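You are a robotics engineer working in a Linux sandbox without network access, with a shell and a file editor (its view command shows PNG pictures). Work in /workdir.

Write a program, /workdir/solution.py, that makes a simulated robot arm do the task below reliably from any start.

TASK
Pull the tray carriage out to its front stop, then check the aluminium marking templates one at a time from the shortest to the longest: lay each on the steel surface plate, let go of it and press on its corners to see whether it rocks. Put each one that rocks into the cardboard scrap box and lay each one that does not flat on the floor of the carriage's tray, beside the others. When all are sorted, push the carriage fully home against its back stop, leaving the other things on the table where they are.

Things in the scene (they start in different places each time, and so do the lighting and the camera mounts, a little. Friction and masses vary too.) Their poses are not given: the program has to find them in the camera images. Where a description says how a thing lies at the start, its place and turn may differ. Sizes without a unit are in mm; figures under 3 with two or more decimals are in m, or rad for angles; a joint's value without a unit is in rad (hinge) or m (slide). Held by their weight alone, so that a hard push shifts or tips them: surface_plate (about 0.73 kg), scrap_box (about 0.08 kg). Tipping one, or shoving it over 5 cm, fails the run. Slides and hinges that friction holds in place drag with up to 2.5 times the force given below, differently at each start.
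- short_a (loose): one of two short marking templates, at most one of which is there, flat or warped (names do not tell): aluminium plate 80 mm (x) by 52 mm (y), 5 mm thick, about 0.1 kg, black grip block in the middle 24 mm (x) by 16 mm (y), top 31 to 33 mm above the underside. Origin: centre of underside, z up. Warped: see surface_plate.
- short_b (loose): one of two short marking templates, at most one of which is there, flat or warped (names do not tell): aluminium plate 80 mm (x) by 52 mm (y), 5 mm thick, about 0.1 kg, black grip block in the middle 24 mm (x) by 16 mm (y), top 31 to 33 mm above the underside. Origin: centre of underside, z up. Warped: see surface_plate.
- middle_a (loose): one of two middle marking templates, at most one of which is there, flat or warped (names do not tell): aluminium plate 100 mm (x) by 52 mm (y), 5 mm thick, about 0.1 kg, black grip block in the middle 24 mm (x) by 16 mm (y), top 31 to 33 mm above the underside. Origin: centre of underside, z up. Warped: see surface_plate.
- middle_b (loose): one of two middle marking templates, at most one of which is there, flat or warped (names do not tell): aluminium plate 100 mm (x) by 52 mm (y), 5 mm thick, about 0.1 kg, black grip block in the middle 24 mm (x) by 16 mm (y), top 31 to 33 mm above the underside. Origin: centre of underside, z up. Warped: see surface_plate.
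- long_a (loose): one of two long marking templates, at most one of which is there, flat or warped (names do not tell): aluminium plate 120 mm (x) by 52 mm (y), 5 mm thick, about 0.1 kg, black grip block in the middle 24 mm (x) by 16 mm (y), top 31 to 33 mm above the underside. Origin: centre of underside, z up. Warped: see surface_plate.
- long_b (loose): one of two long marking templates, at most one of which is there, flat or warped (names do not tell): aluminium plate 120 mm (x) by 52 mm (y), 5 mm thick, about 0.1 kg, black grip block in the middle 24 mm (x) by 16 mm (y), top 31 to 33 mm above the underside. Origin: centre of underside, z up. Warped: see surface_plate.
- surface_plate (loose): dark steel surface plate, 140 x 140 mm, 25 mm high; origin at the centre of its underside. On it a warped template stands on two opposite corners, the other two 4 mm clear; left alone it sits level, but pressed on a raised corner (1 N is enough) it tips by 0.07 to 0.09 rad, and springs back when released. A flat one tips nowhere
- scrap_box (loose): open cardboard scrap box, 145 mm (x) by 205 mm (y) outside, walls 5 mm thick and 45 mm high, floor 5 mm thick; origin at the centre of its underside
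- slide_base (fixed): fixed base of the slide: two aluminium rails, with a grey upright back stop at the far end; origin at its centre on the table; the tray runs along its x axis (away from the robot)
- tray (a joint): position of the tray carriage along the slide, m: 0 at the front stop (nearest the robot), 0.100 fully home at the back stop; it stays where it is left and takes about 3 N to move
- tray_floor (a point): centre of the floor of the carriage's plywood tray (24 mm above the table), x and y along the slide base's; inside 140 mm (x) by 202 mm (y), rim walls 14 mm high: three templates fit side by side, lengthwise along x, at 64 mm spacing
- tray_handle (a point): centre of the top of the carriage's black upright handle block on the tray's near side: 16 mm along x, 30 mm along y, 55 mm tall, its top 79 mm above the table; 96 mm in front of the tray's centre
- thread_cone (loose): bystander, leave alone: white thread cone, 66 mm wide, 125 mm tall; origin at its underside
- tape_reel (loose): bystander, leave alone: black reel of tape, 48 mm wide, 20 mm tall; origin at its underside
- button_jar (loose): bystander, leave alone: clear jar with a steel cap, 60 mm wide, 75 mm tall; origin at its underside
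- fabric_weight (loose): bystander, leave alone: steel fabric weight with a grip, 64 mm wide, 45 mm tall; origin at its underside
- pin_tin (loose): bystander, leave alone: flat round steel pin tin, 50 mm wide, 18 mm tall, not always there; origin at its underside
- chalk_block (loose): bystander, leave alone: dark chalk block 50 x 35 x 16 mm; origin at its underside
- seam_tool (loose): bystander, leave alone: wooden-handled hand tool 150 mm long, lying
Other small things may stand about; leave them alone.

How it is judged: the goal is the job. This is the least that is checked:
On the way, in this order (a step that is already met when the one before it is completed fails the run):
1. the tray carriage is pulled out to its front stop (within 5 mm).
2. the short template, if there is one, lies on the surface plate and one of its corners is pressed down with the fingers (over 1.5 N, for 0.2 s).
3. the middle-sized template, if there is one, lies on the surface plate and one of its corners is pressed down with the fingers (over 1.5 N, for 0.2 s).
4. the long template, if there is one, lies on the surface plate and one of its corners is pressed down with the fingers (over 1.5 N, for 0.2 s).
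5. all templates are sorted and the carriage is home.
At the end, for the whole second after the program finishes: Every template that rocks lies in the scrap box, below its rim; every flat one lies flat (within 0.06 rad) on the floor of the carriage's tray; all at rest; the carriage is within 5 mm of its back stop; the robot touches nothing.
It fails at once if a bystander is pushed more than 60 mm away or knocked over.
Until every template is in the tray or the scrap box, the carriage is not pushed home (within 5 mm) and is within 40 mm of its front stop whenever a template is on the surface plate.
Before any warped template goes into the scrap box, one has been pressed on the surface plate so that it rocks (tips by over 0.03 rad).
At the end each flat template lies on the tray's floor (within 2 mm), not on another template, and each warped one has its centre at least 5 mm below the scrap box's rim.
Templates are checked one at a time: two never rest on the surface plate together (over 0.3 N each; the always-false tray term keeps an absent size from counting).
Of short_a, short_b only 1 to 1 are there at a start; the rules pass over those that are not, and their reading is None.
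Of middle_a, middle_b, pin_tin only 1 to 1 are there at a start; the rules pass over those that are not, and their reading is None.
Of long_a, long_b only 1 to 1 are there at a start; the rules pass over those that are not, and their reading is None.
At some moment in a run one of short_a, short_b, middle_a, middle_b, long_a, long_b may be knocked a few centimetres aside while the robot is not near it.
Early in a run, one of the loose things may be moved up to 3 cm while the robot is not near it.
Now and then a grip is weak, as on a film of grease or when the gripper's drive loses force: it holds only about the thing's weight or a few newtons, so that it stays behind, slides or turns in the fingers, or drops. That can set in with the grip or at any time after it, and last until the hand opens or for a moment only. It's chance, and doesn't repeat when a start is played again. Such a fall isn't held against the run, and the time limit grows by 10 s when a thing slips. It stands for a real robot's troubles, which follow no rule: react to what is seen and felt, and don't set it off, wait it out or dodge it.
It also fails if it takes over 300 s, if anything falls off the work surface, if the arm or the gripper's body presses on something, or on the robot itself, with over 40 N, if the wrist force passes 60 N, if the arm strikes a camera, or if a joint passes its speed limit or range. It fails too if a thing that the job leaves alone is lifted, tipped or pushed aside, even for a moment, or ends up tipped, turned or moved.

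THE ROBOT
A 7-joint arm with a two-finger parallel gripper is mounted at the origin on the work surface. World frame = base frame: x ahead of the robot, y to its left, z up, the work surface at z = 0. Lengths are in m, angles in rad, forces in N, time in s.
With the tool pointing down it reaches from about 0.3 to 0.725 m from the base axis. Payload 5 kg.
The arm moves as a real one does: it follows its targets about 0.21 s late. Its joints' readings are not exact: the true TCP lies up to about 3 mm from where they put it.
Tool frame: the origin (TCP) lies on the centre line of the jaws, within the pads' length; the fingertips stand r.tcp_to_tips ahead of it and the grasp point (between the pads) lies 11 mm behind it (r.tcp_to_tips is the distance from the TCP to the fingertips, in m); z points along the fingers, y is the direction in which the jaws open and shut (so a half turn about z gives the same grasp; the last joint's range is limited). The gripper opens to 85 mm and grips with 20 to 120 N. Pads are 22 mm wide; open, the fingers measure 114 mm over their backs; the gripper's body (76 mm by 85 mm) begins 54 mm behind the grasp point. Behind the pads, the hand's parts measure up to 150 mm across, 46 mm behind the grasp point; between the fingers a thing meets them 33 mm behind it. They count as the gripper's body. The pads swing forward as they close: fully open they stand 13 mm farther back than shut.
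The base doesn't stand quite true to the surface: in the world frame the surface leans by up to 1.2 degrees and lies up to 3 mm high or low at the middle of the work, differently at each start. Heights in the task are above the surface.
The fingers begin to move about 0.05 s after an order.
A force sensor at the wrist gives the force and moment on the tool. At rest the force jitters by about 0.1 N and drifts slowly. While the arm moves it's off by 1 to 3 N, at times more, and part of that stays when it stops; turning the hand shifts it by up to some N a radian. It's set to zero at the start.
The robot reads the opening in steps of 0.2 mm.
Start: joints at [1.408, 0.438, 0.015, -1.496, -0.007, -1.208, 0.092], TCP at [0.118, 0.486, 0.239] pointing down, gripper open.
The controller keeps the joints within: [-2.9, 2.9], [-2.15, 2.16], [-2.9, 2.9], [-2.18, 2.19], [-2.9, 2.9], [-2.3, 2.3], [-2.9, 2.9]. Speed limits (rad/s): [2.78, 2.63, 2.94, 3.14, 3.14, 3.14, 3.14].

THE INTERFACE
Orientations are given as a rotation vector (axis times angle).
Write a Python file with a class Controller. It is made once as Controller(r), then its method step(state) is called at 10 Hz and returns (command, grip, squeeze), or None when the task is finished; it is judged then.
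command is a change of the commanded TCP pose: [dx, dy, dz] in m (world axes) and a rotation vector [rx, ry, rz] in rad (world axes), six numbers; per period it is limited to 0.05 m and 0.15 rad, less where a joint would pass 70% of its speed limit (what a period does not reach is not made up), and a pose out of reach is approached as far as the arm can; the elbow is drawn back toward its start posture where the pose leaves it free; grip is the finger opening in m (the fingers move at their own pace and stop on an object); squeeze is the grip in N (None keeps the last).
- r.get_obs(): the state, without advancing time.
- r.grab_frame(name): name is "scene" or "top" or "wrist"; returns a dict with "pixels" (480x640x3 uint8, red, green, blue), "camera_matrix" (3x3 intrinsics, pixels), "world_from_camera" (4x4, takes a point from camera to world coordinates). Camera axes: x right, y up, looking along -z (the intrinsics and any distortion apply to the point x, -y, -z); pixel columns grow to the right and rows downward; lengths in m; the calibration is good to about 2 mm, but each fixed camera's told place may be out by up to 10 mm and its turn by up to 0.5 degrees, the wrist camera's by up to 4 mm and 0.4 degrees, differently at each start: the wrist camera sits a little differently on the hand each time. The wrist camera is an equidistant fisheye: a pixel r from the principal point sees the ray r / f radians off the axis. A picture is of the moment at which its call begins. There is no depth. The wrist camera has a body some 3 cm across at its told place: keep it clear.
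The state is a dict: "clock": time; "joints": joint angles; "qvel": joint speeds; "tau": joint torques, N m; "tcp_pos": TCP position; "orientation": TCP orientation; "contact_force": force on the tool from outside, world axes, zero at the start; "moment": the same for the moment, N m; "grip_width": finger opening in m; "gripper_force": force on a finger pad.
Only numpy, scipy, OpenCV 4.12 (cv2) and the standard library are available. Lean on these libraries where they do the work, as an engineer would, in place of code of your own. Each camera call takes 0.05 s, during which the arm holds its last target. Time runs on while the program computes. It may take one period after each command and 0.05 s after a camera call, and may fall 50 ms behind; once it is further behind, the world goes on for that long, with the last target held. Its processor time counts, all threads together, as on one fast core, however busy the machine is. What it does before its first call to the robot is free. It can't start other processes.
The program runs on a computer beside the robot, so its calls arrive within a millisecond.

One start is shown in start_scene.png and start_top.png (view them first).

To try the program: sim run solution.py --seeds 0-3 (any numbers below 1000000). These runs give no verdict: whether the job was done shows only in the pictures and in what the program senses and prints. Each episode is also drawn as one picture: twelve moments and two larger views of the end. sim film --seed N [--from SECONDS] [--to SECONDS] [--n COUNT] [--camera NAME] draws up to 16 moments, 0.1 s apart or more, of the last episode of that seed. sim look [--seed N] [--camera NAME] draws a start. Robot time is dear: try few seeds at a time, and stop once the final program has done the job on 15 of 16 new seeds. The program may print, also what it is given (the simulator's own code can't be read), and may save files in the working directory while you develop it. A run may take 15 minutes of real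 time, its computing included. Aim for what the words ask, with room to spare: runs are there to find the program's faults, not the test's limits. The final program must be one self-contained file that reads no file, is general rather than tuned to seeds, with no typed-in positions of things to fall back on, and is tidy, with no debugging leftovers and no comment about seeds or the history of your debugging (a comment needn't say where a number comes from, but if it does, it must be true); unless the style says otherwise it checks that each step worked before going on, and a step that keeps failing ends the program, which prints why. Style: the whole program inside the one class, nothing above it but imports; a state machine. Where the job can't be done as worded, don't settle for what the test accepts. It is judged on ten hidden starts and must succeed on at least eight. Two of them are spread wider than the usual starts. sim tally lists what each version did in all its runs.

View /workdir/start_scene.png

View /workdir/start_top.png

```bash
cd /workdir; ls -la; sim --help; sim run --help; sim look --help; sim film --help; nproc; python3 -c "import cv2,scipy,numpy;print(cv2.__version__,scipy.__version__,numpy.__version__)"
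```

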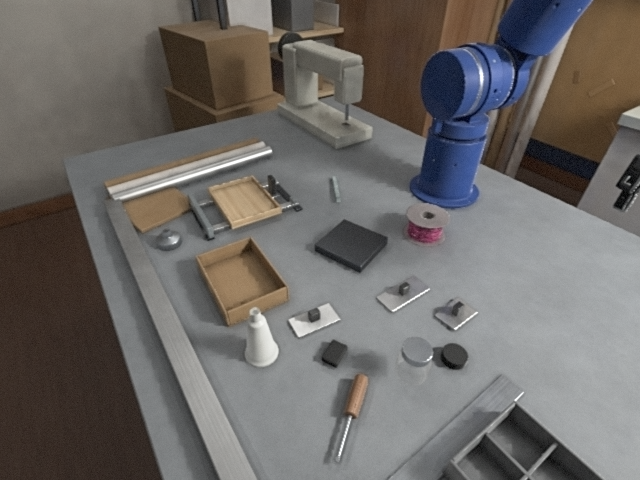

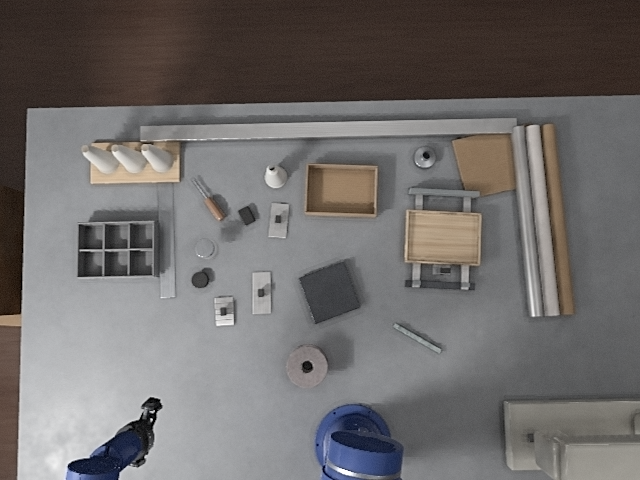

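```text
total 820
drwxr-xr-x  3 agent agent   4096 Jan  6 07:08 .
drwxr-xr-x 23 root  root    4096 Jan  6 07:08 ..
drwxr-xr-x  2 agent agent   4096 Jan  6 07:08 pics
-rw-r--r--  1 agent agent 427026 Jan  1  1970 start_scene.png
-rw-r--r--  1 agent agent 394097 Jan  1  1970 start_top.png
usage: sim [-h] {run,look,film,tally} ...

positional arguments:
  {run,look,film,tally}

options:
  -h, --help            show this help message and exit
usage: sim run [-h] [--seeds SEEDS] [--film] program

positional arguments:
  program

options:
  -h, --help     show this help message and exit
  --seeds SEEDS
  --film
usage: sim look [-h] [--seed SEED] [--camera CAMERA]

options:
  -h, --help       show this help message and exit
  --seed SEED
  --camera CAMERA
usage: sim film [-h] [--seed SEED] [--from START] [--to STOP] [--n N]
                [--camera CAMERA]

options:
  -h, --help       show this help message and exit
  --seed SEED
  --from START
  --to STOP
  --n N
  --camera CAMERA
4
4.12.0 1.16.1 2.3.5
```

```bash
cd /workdir; for s in 1 2 3 4 5 6 7 8; do sim look --seed $s --camera top; done; sim look --seed 1 --camera wrist; sim look --seed 1; ls pics; sim tally; python3 -c "import matplotlib; print('mpl')"
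```

```text
picture: /workdir/pics/look_1.png
picture: /workdir/pics/look_2.png
picture: /workdir/pics/look_3.png
picture: /workdir/pics/look_4.png
picture: /workdir/pics/look_5.png
picture: /workdir/pics/look_6.png
picture: /workdir/pics/look_7.png
picture: /workdir/pics/look_8.png
picture: /workdir/pics/look_9.png
picture: /workdir/pics/look_10.png
look_1.png
look_10.png
look_2.png
look_3.png
look_4.png
look_5.png
look_6.png
look_7.png
look_8.png
look_9.png
no runs yet
Traceback (most recent call last):
  File "<string>", line 1, in <module>
    import matplotlib; print('mpl')
    ^^^^^^^^^^^^^^^^^
ModuleNotFoundError: No module named 'matplotlib'
```

```bash
cd /workdir; python3 -c "
import cv2,numpy as np
im=[cv2.imread(f'pics/look_{i}.png') for i in range(1,11)]
print([i.shape for i in im])
c=[cv2.resize(i[90:430,120:560],None,fx=2,fy=2,interpolation=cv2.INTER_CUBIC) for i in im[:8]]
cv2.imwrite('m1.png',np.vstack([np.hstack(c[0:2]),np.hstack(c[2:4])]))
cv2.imwrite('m2.png',np.vstack([np.hstack(c[4:6]),np.hstack(c[6:8])]))
"
```

View /workdir/m1.png

View /workdir/m2.png

View /workdir/pics/look_9.png

```text
[(480, 640, 3), (480, 640, 3), (480, 640, 3), (480, 640, 3), (480, 640, 3), (480, 640, 3), (480, 640, 3), (480, 640, 3), (480, 640, 3), (480, 640, 3)]
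```

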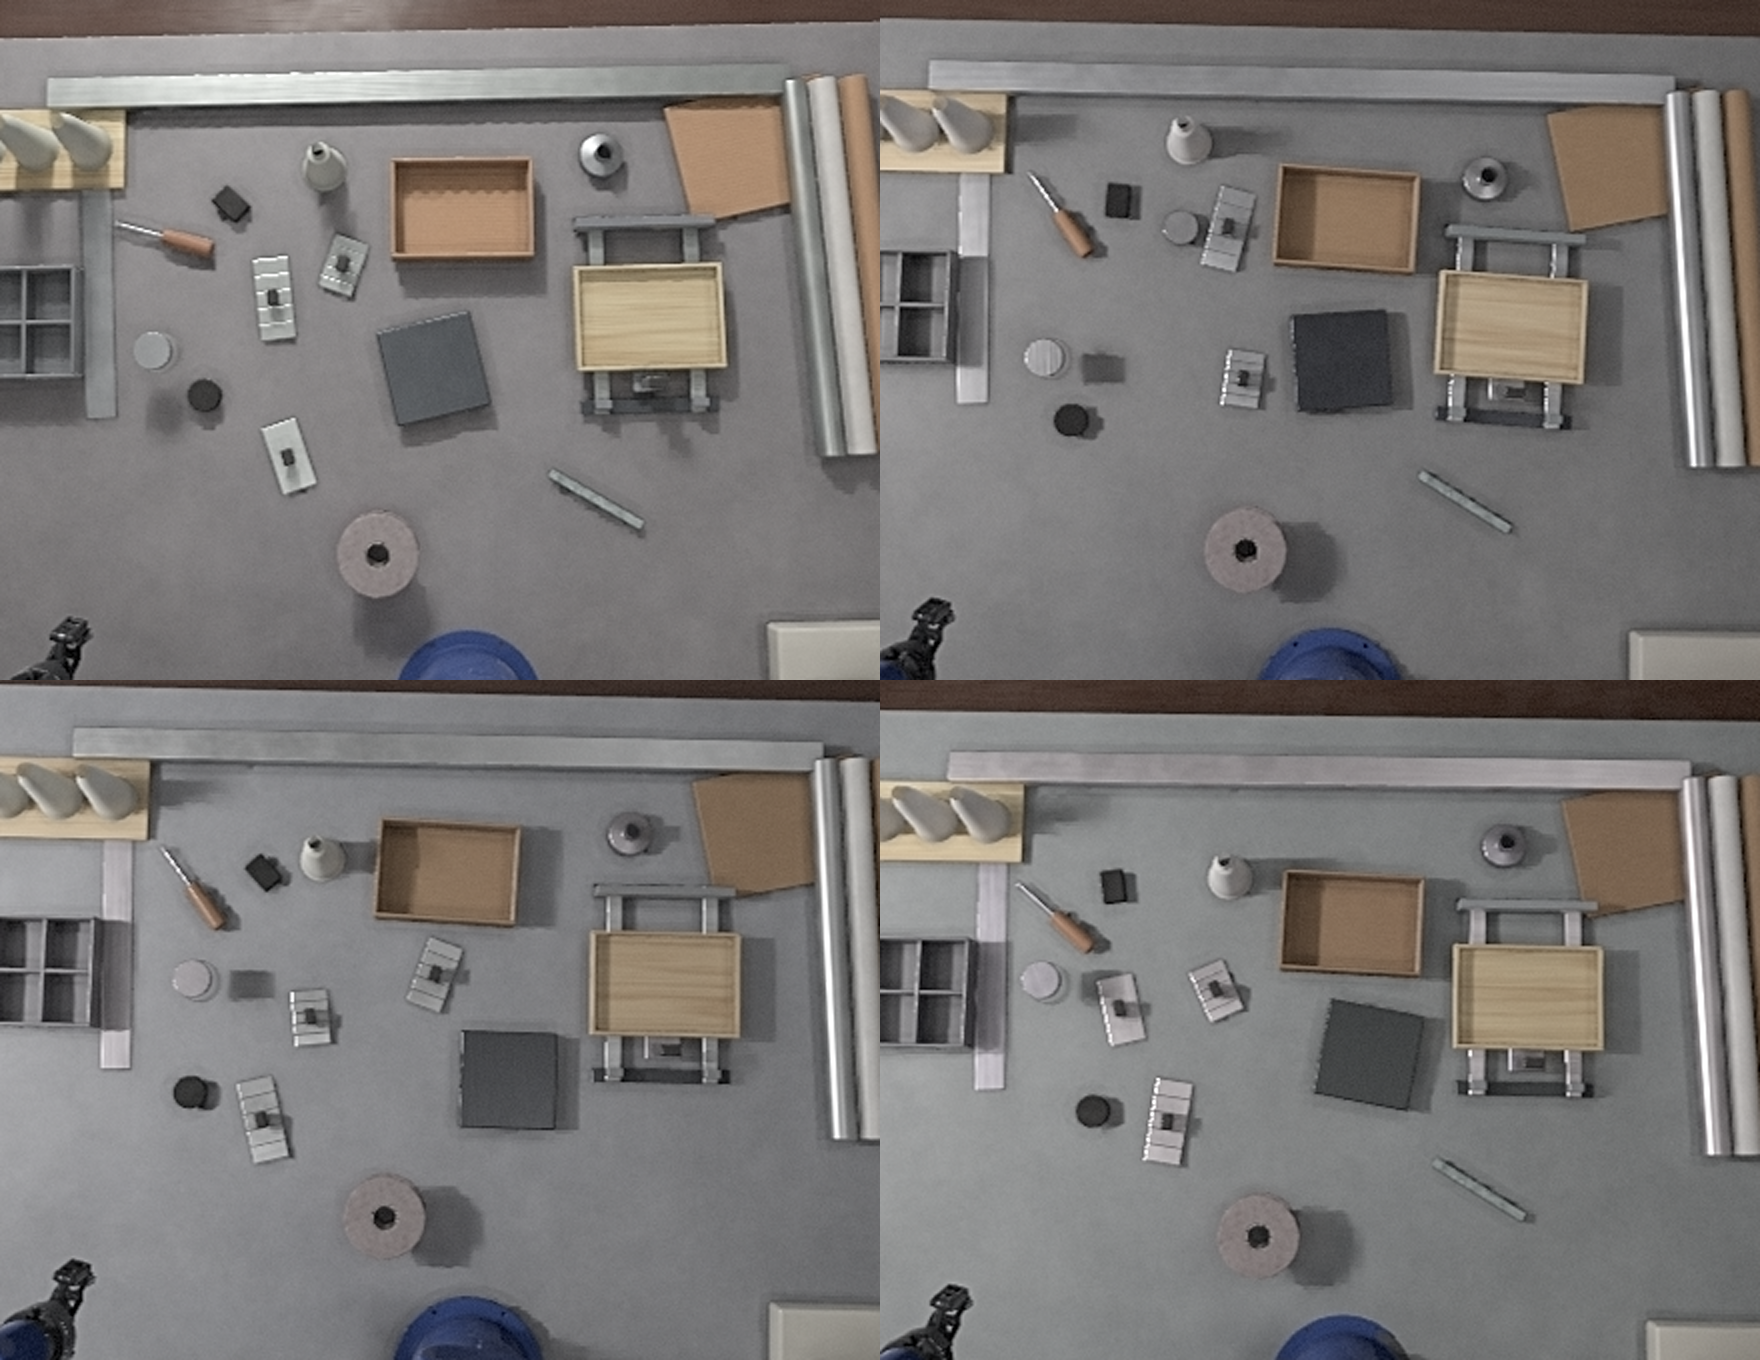

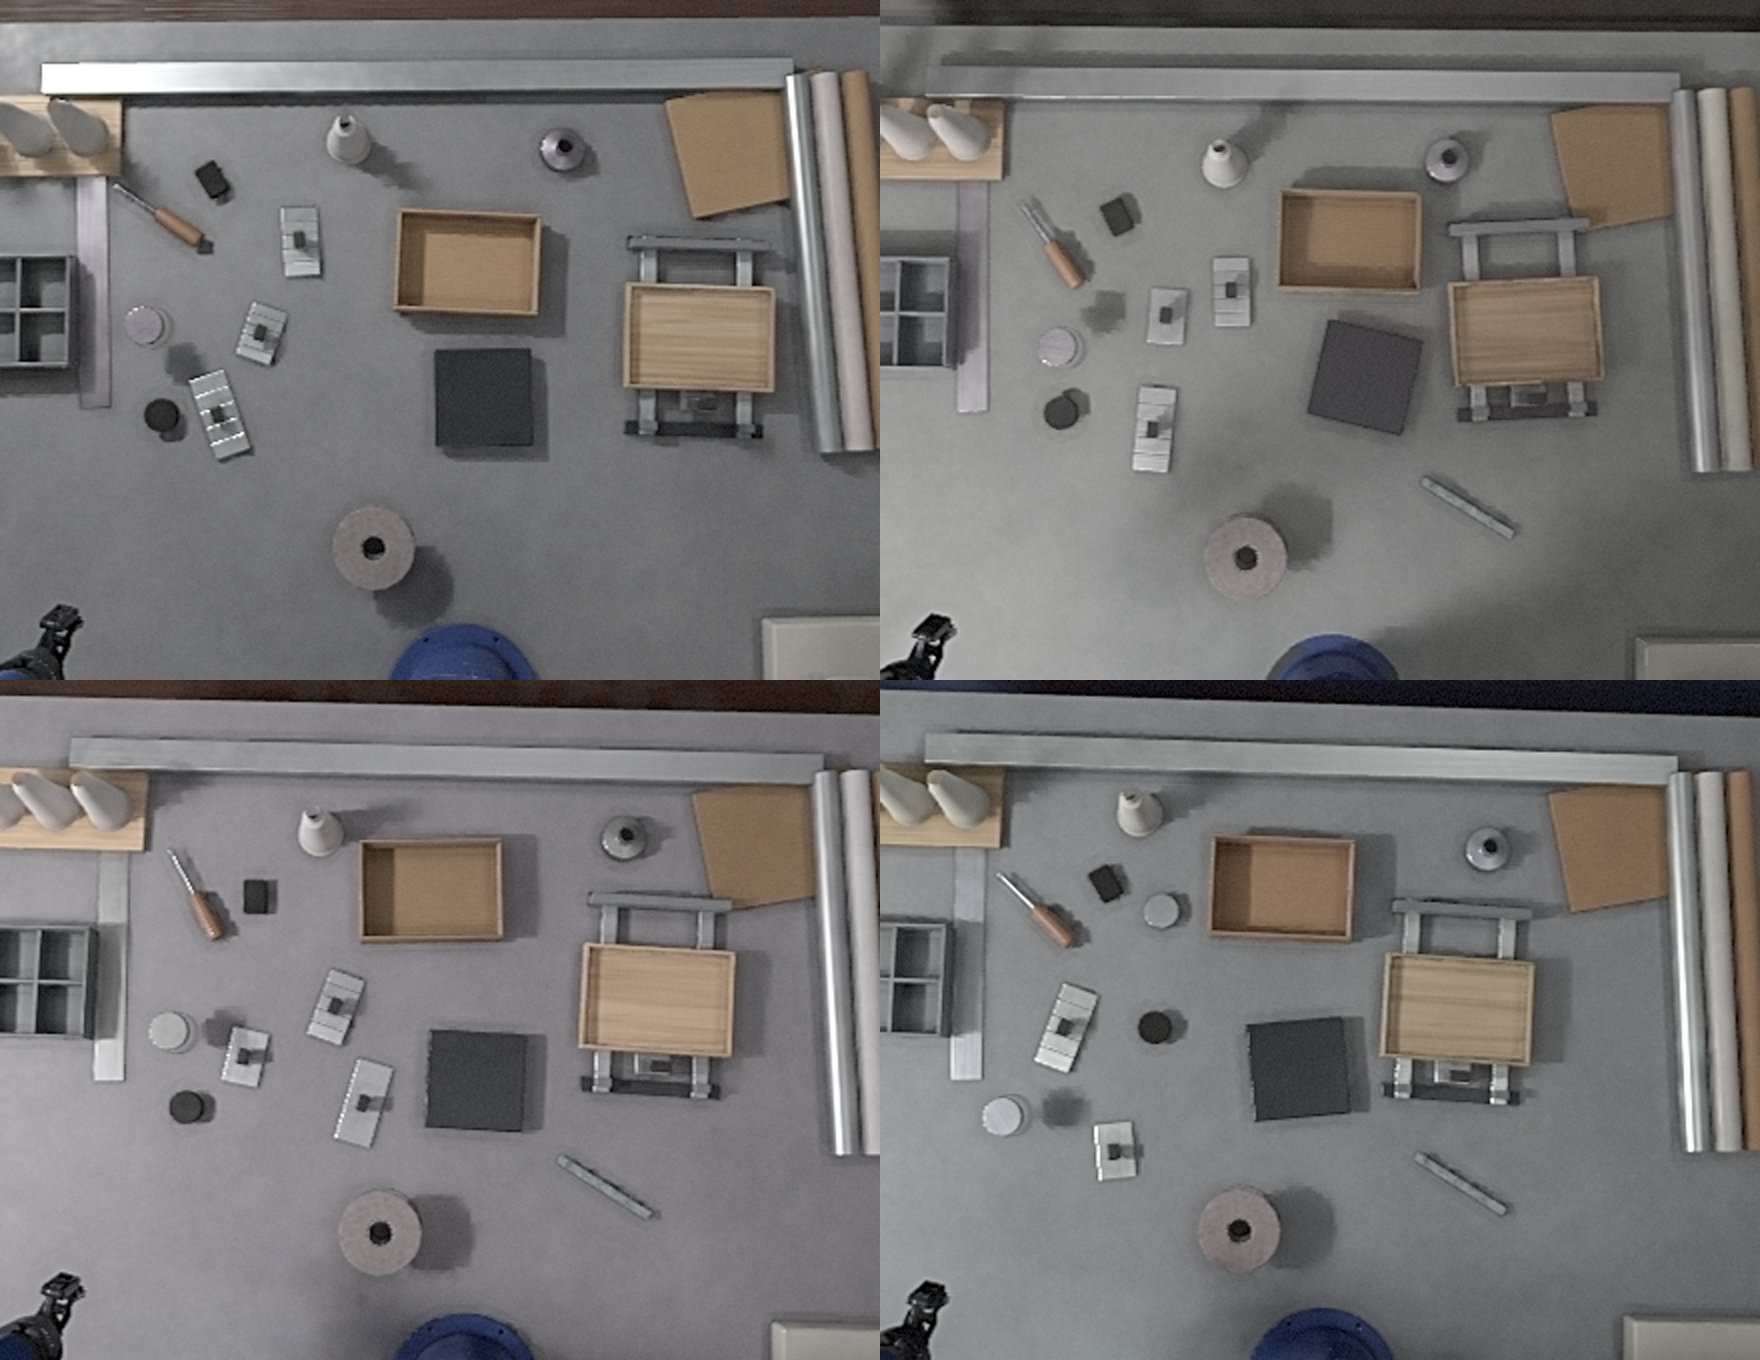

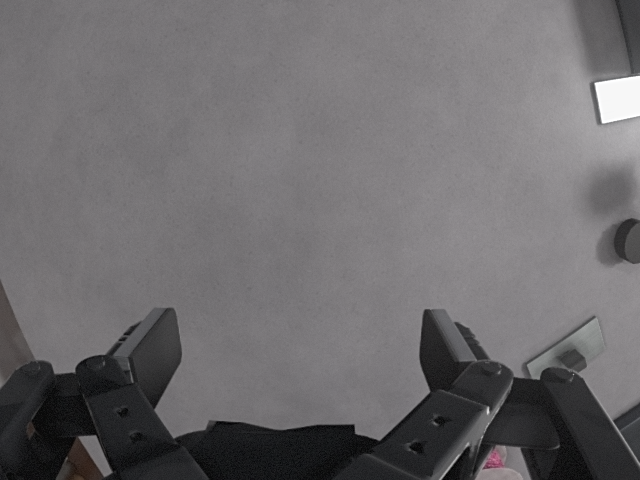

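```bash
cd /workdir; mkdir -p dev data; cat > dev/dump.py <<'E'
import numpy as np, pickle, time
class Controller:
    def __init__(s,r):
        s.r=r
    def step(s,st):
        fr={n:s.r.grab_frame(n) for n in ('top','scene','wrist')}
        key=int(fr['top']['pixels'].astype(np.int64).sum())
        pickle.dump((st,fr),open(f'/workdir/data/start_{time.time():.2f}_{key}.pkl','wb'))
        np.set_printoptions(precision=4,suppress=True)
        print(st,s.r.tcp_to_tips,[a for a in dir(s.r) if not a.startswith('_')])
        for n in fr: print(n,{k:v for k,v in fr[n].items() if k!='pixels'})
        return None
E
sim run dev/dump.py --seeds 1-2; ls data
```

```text
seed 1: ran (1.45 s)
  peaks (forces smoothed over 0.04 s; joint_speed as a share of its limit): {'wrist_N': 0.03, 'joint_speed': 0.0}
  printed:
    {'clock': 0.0, 'joints': array([ 1.4083,  0.4381,  0.0151, -1.4968, -0.0067, -1.208 ,  0.0917]), 'qvel': array([-0.0006, -0.0002,  0.0009,  0.0005,  0.0007,  0.0003,  0.0004]), 'tau': array([ -0.9347, -52.0608,  -3.8043,  18.9842,  -1.1586,   0.0053,
             0.0051]), 'tcp_pos': array([0.1176, 0.4856, 0.2388]), 'orientation': array([ 2.4685,  1.9419, -0.0017]), 'contact_force': array([0., 0., 0.]), 'moment': array([ 0.0043, -0.0098,  0.0029]), 'gripper_force': 0.0, 'grip_width': 0.08547} 0.008 ['Unreachable', 'get_obs', 'grab_frame', 'tcp_to_tips']
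    top {'camera_matrix': array([[544.278 ,   0.    , 328.1154],
           [  0.    , 544.278 , 246.6875],
           [  0.    ,   0.    ,   1.    ]]), 'world_from_camera': array([[-0.0201,  0.997 , -0.0745,  0.4368],
           [-0.9998, -0.0204, -0.0033,  0.0723],
           [-0.0048,  0.0744,  0.9972,  1.5941],
           [ 0.    ,  0.    ,  0.    ,  1.    ]])}
    scene {'camera_matrix': array([[365.5939,   0.    , 316.1431],
           [  0.    , 365.5939, 242.6831],
           [  0.    ,   0.    ,   1.    ]]), 'world_from_camera': array([[-0.8229, -0.3617,  0.4381,  0.9082],
           [ 0.5678, -0.55  ,  0.6125,  0.5835],
           [ 0.0194,  0.7528,  0.658 ,  0.5996],
           [ 0.    ,  0.    ,  0.    ,  1.    ]])}
    wrist {'camera_matrix': array([[422.3611,   0.    , 325.6672],
           [  0.    , 422.3611, 240.5871],
           [  0.    ,   0.    ,   1.    ]]), 'world_from_camera': array([[ 0.9718,  0.2271,  0.0627,  0.1396],
           [-0.2356,  0.9366,  0.2595,  0.5489],
           [ 0.0002, -0.267 ,  0.9637,  0.3741],
           [ 0.    ,  0.    ,  0.    ,  1.    ]])}
seed 2: ran (1.45 s)
  peaks (forces smoothed over 0.04 s; joint_speed as a share of its limit): {'wrist_N': 0.03, 'joint_speed': 0.0}
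  printed:
    {'clock': 0.0, 'joints': array([ 1.4083,  0.4382,  0.0151, -1.4968, -0.0067, -1.208 ,  0.0917]), 'qvel': array([ 0.0003,  0.0003,  0.0003, -0.0005,  0.0002,  0.0005, -0.0002]), 'tau': array([  0.2758, -53.1512,  -3.5699,  18.793 ,  -1.1023,  -0.0536,
            -0.0009]), 'tcp_pos': array([0.1176, 0.4856, 0.2388]), 'orientation': array([ 2.4685,  1.942 , -0.0016]), 'contact_force': array([0., 0., 0.]), 'moment': array([ 0.0011,  0.0056, -0.003 ]), 'gripper_force': 0.0, 'grip_width': 0.08547} 0.008 ['Unreachable', 'get_obs', 'grab_frame', 'tcp_to_tips']
    top {'camera_matrix': array([[544.278 ,   0.    , 328.1154],
           [  0.    , 544.278 , 246.6875],
           [  0.    ,   0.    ,   1.    ]]), 'world_from_camera': array([[ 0.0139,  0.9955, -0.0938,  0.4197],
           [-0.9999,  0.0143,  0.0039,  0.0634],
           [ 0.0052,  0.0937,  0.9956,  1.601 ],
           [ 0.    ,  0.    ,  0.    ,  1.    ]])}
    scene {'camera_matrix': array([[365.5939,   0.    , 316.1431],
           [  0.    , 365.5939, 242.6831],
           [  0.    ,   0.    ,   1.    ]]), 'world_from_camera': array([[-0.8329, -0.3774,  0.4049,  0.9095],
           [ 0.5533, -0.5505,  0.6252,  0.6037],
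           [-0.013 ,  0.7447,  0.6673,  0.6384],
           [ 0.    ,  0.    ,  0.    ,  1.    ]])}
    wrist {'camera_matrix': array([[422.3611,   0.    , 325.6672],
           [  0.    , 422.3611, 240.5871],
           [  0.    ,   0.    ,   1.    ]]), 'world_from_camera': array([[ 0.9718,  0.2271,  0.0627,  0.1397],
           [-0.2356,  0.9366,  0.2595,  0.5489],
           [ 0.0002, -0.267 ,  0.9637,  0.3741],
           [ 0.    ,  0.    ,  0.    ,  1.    ]])}
2 run
start_1799219352.53_94222311.pkl
start_1799219352.58_101682689.pkl
```

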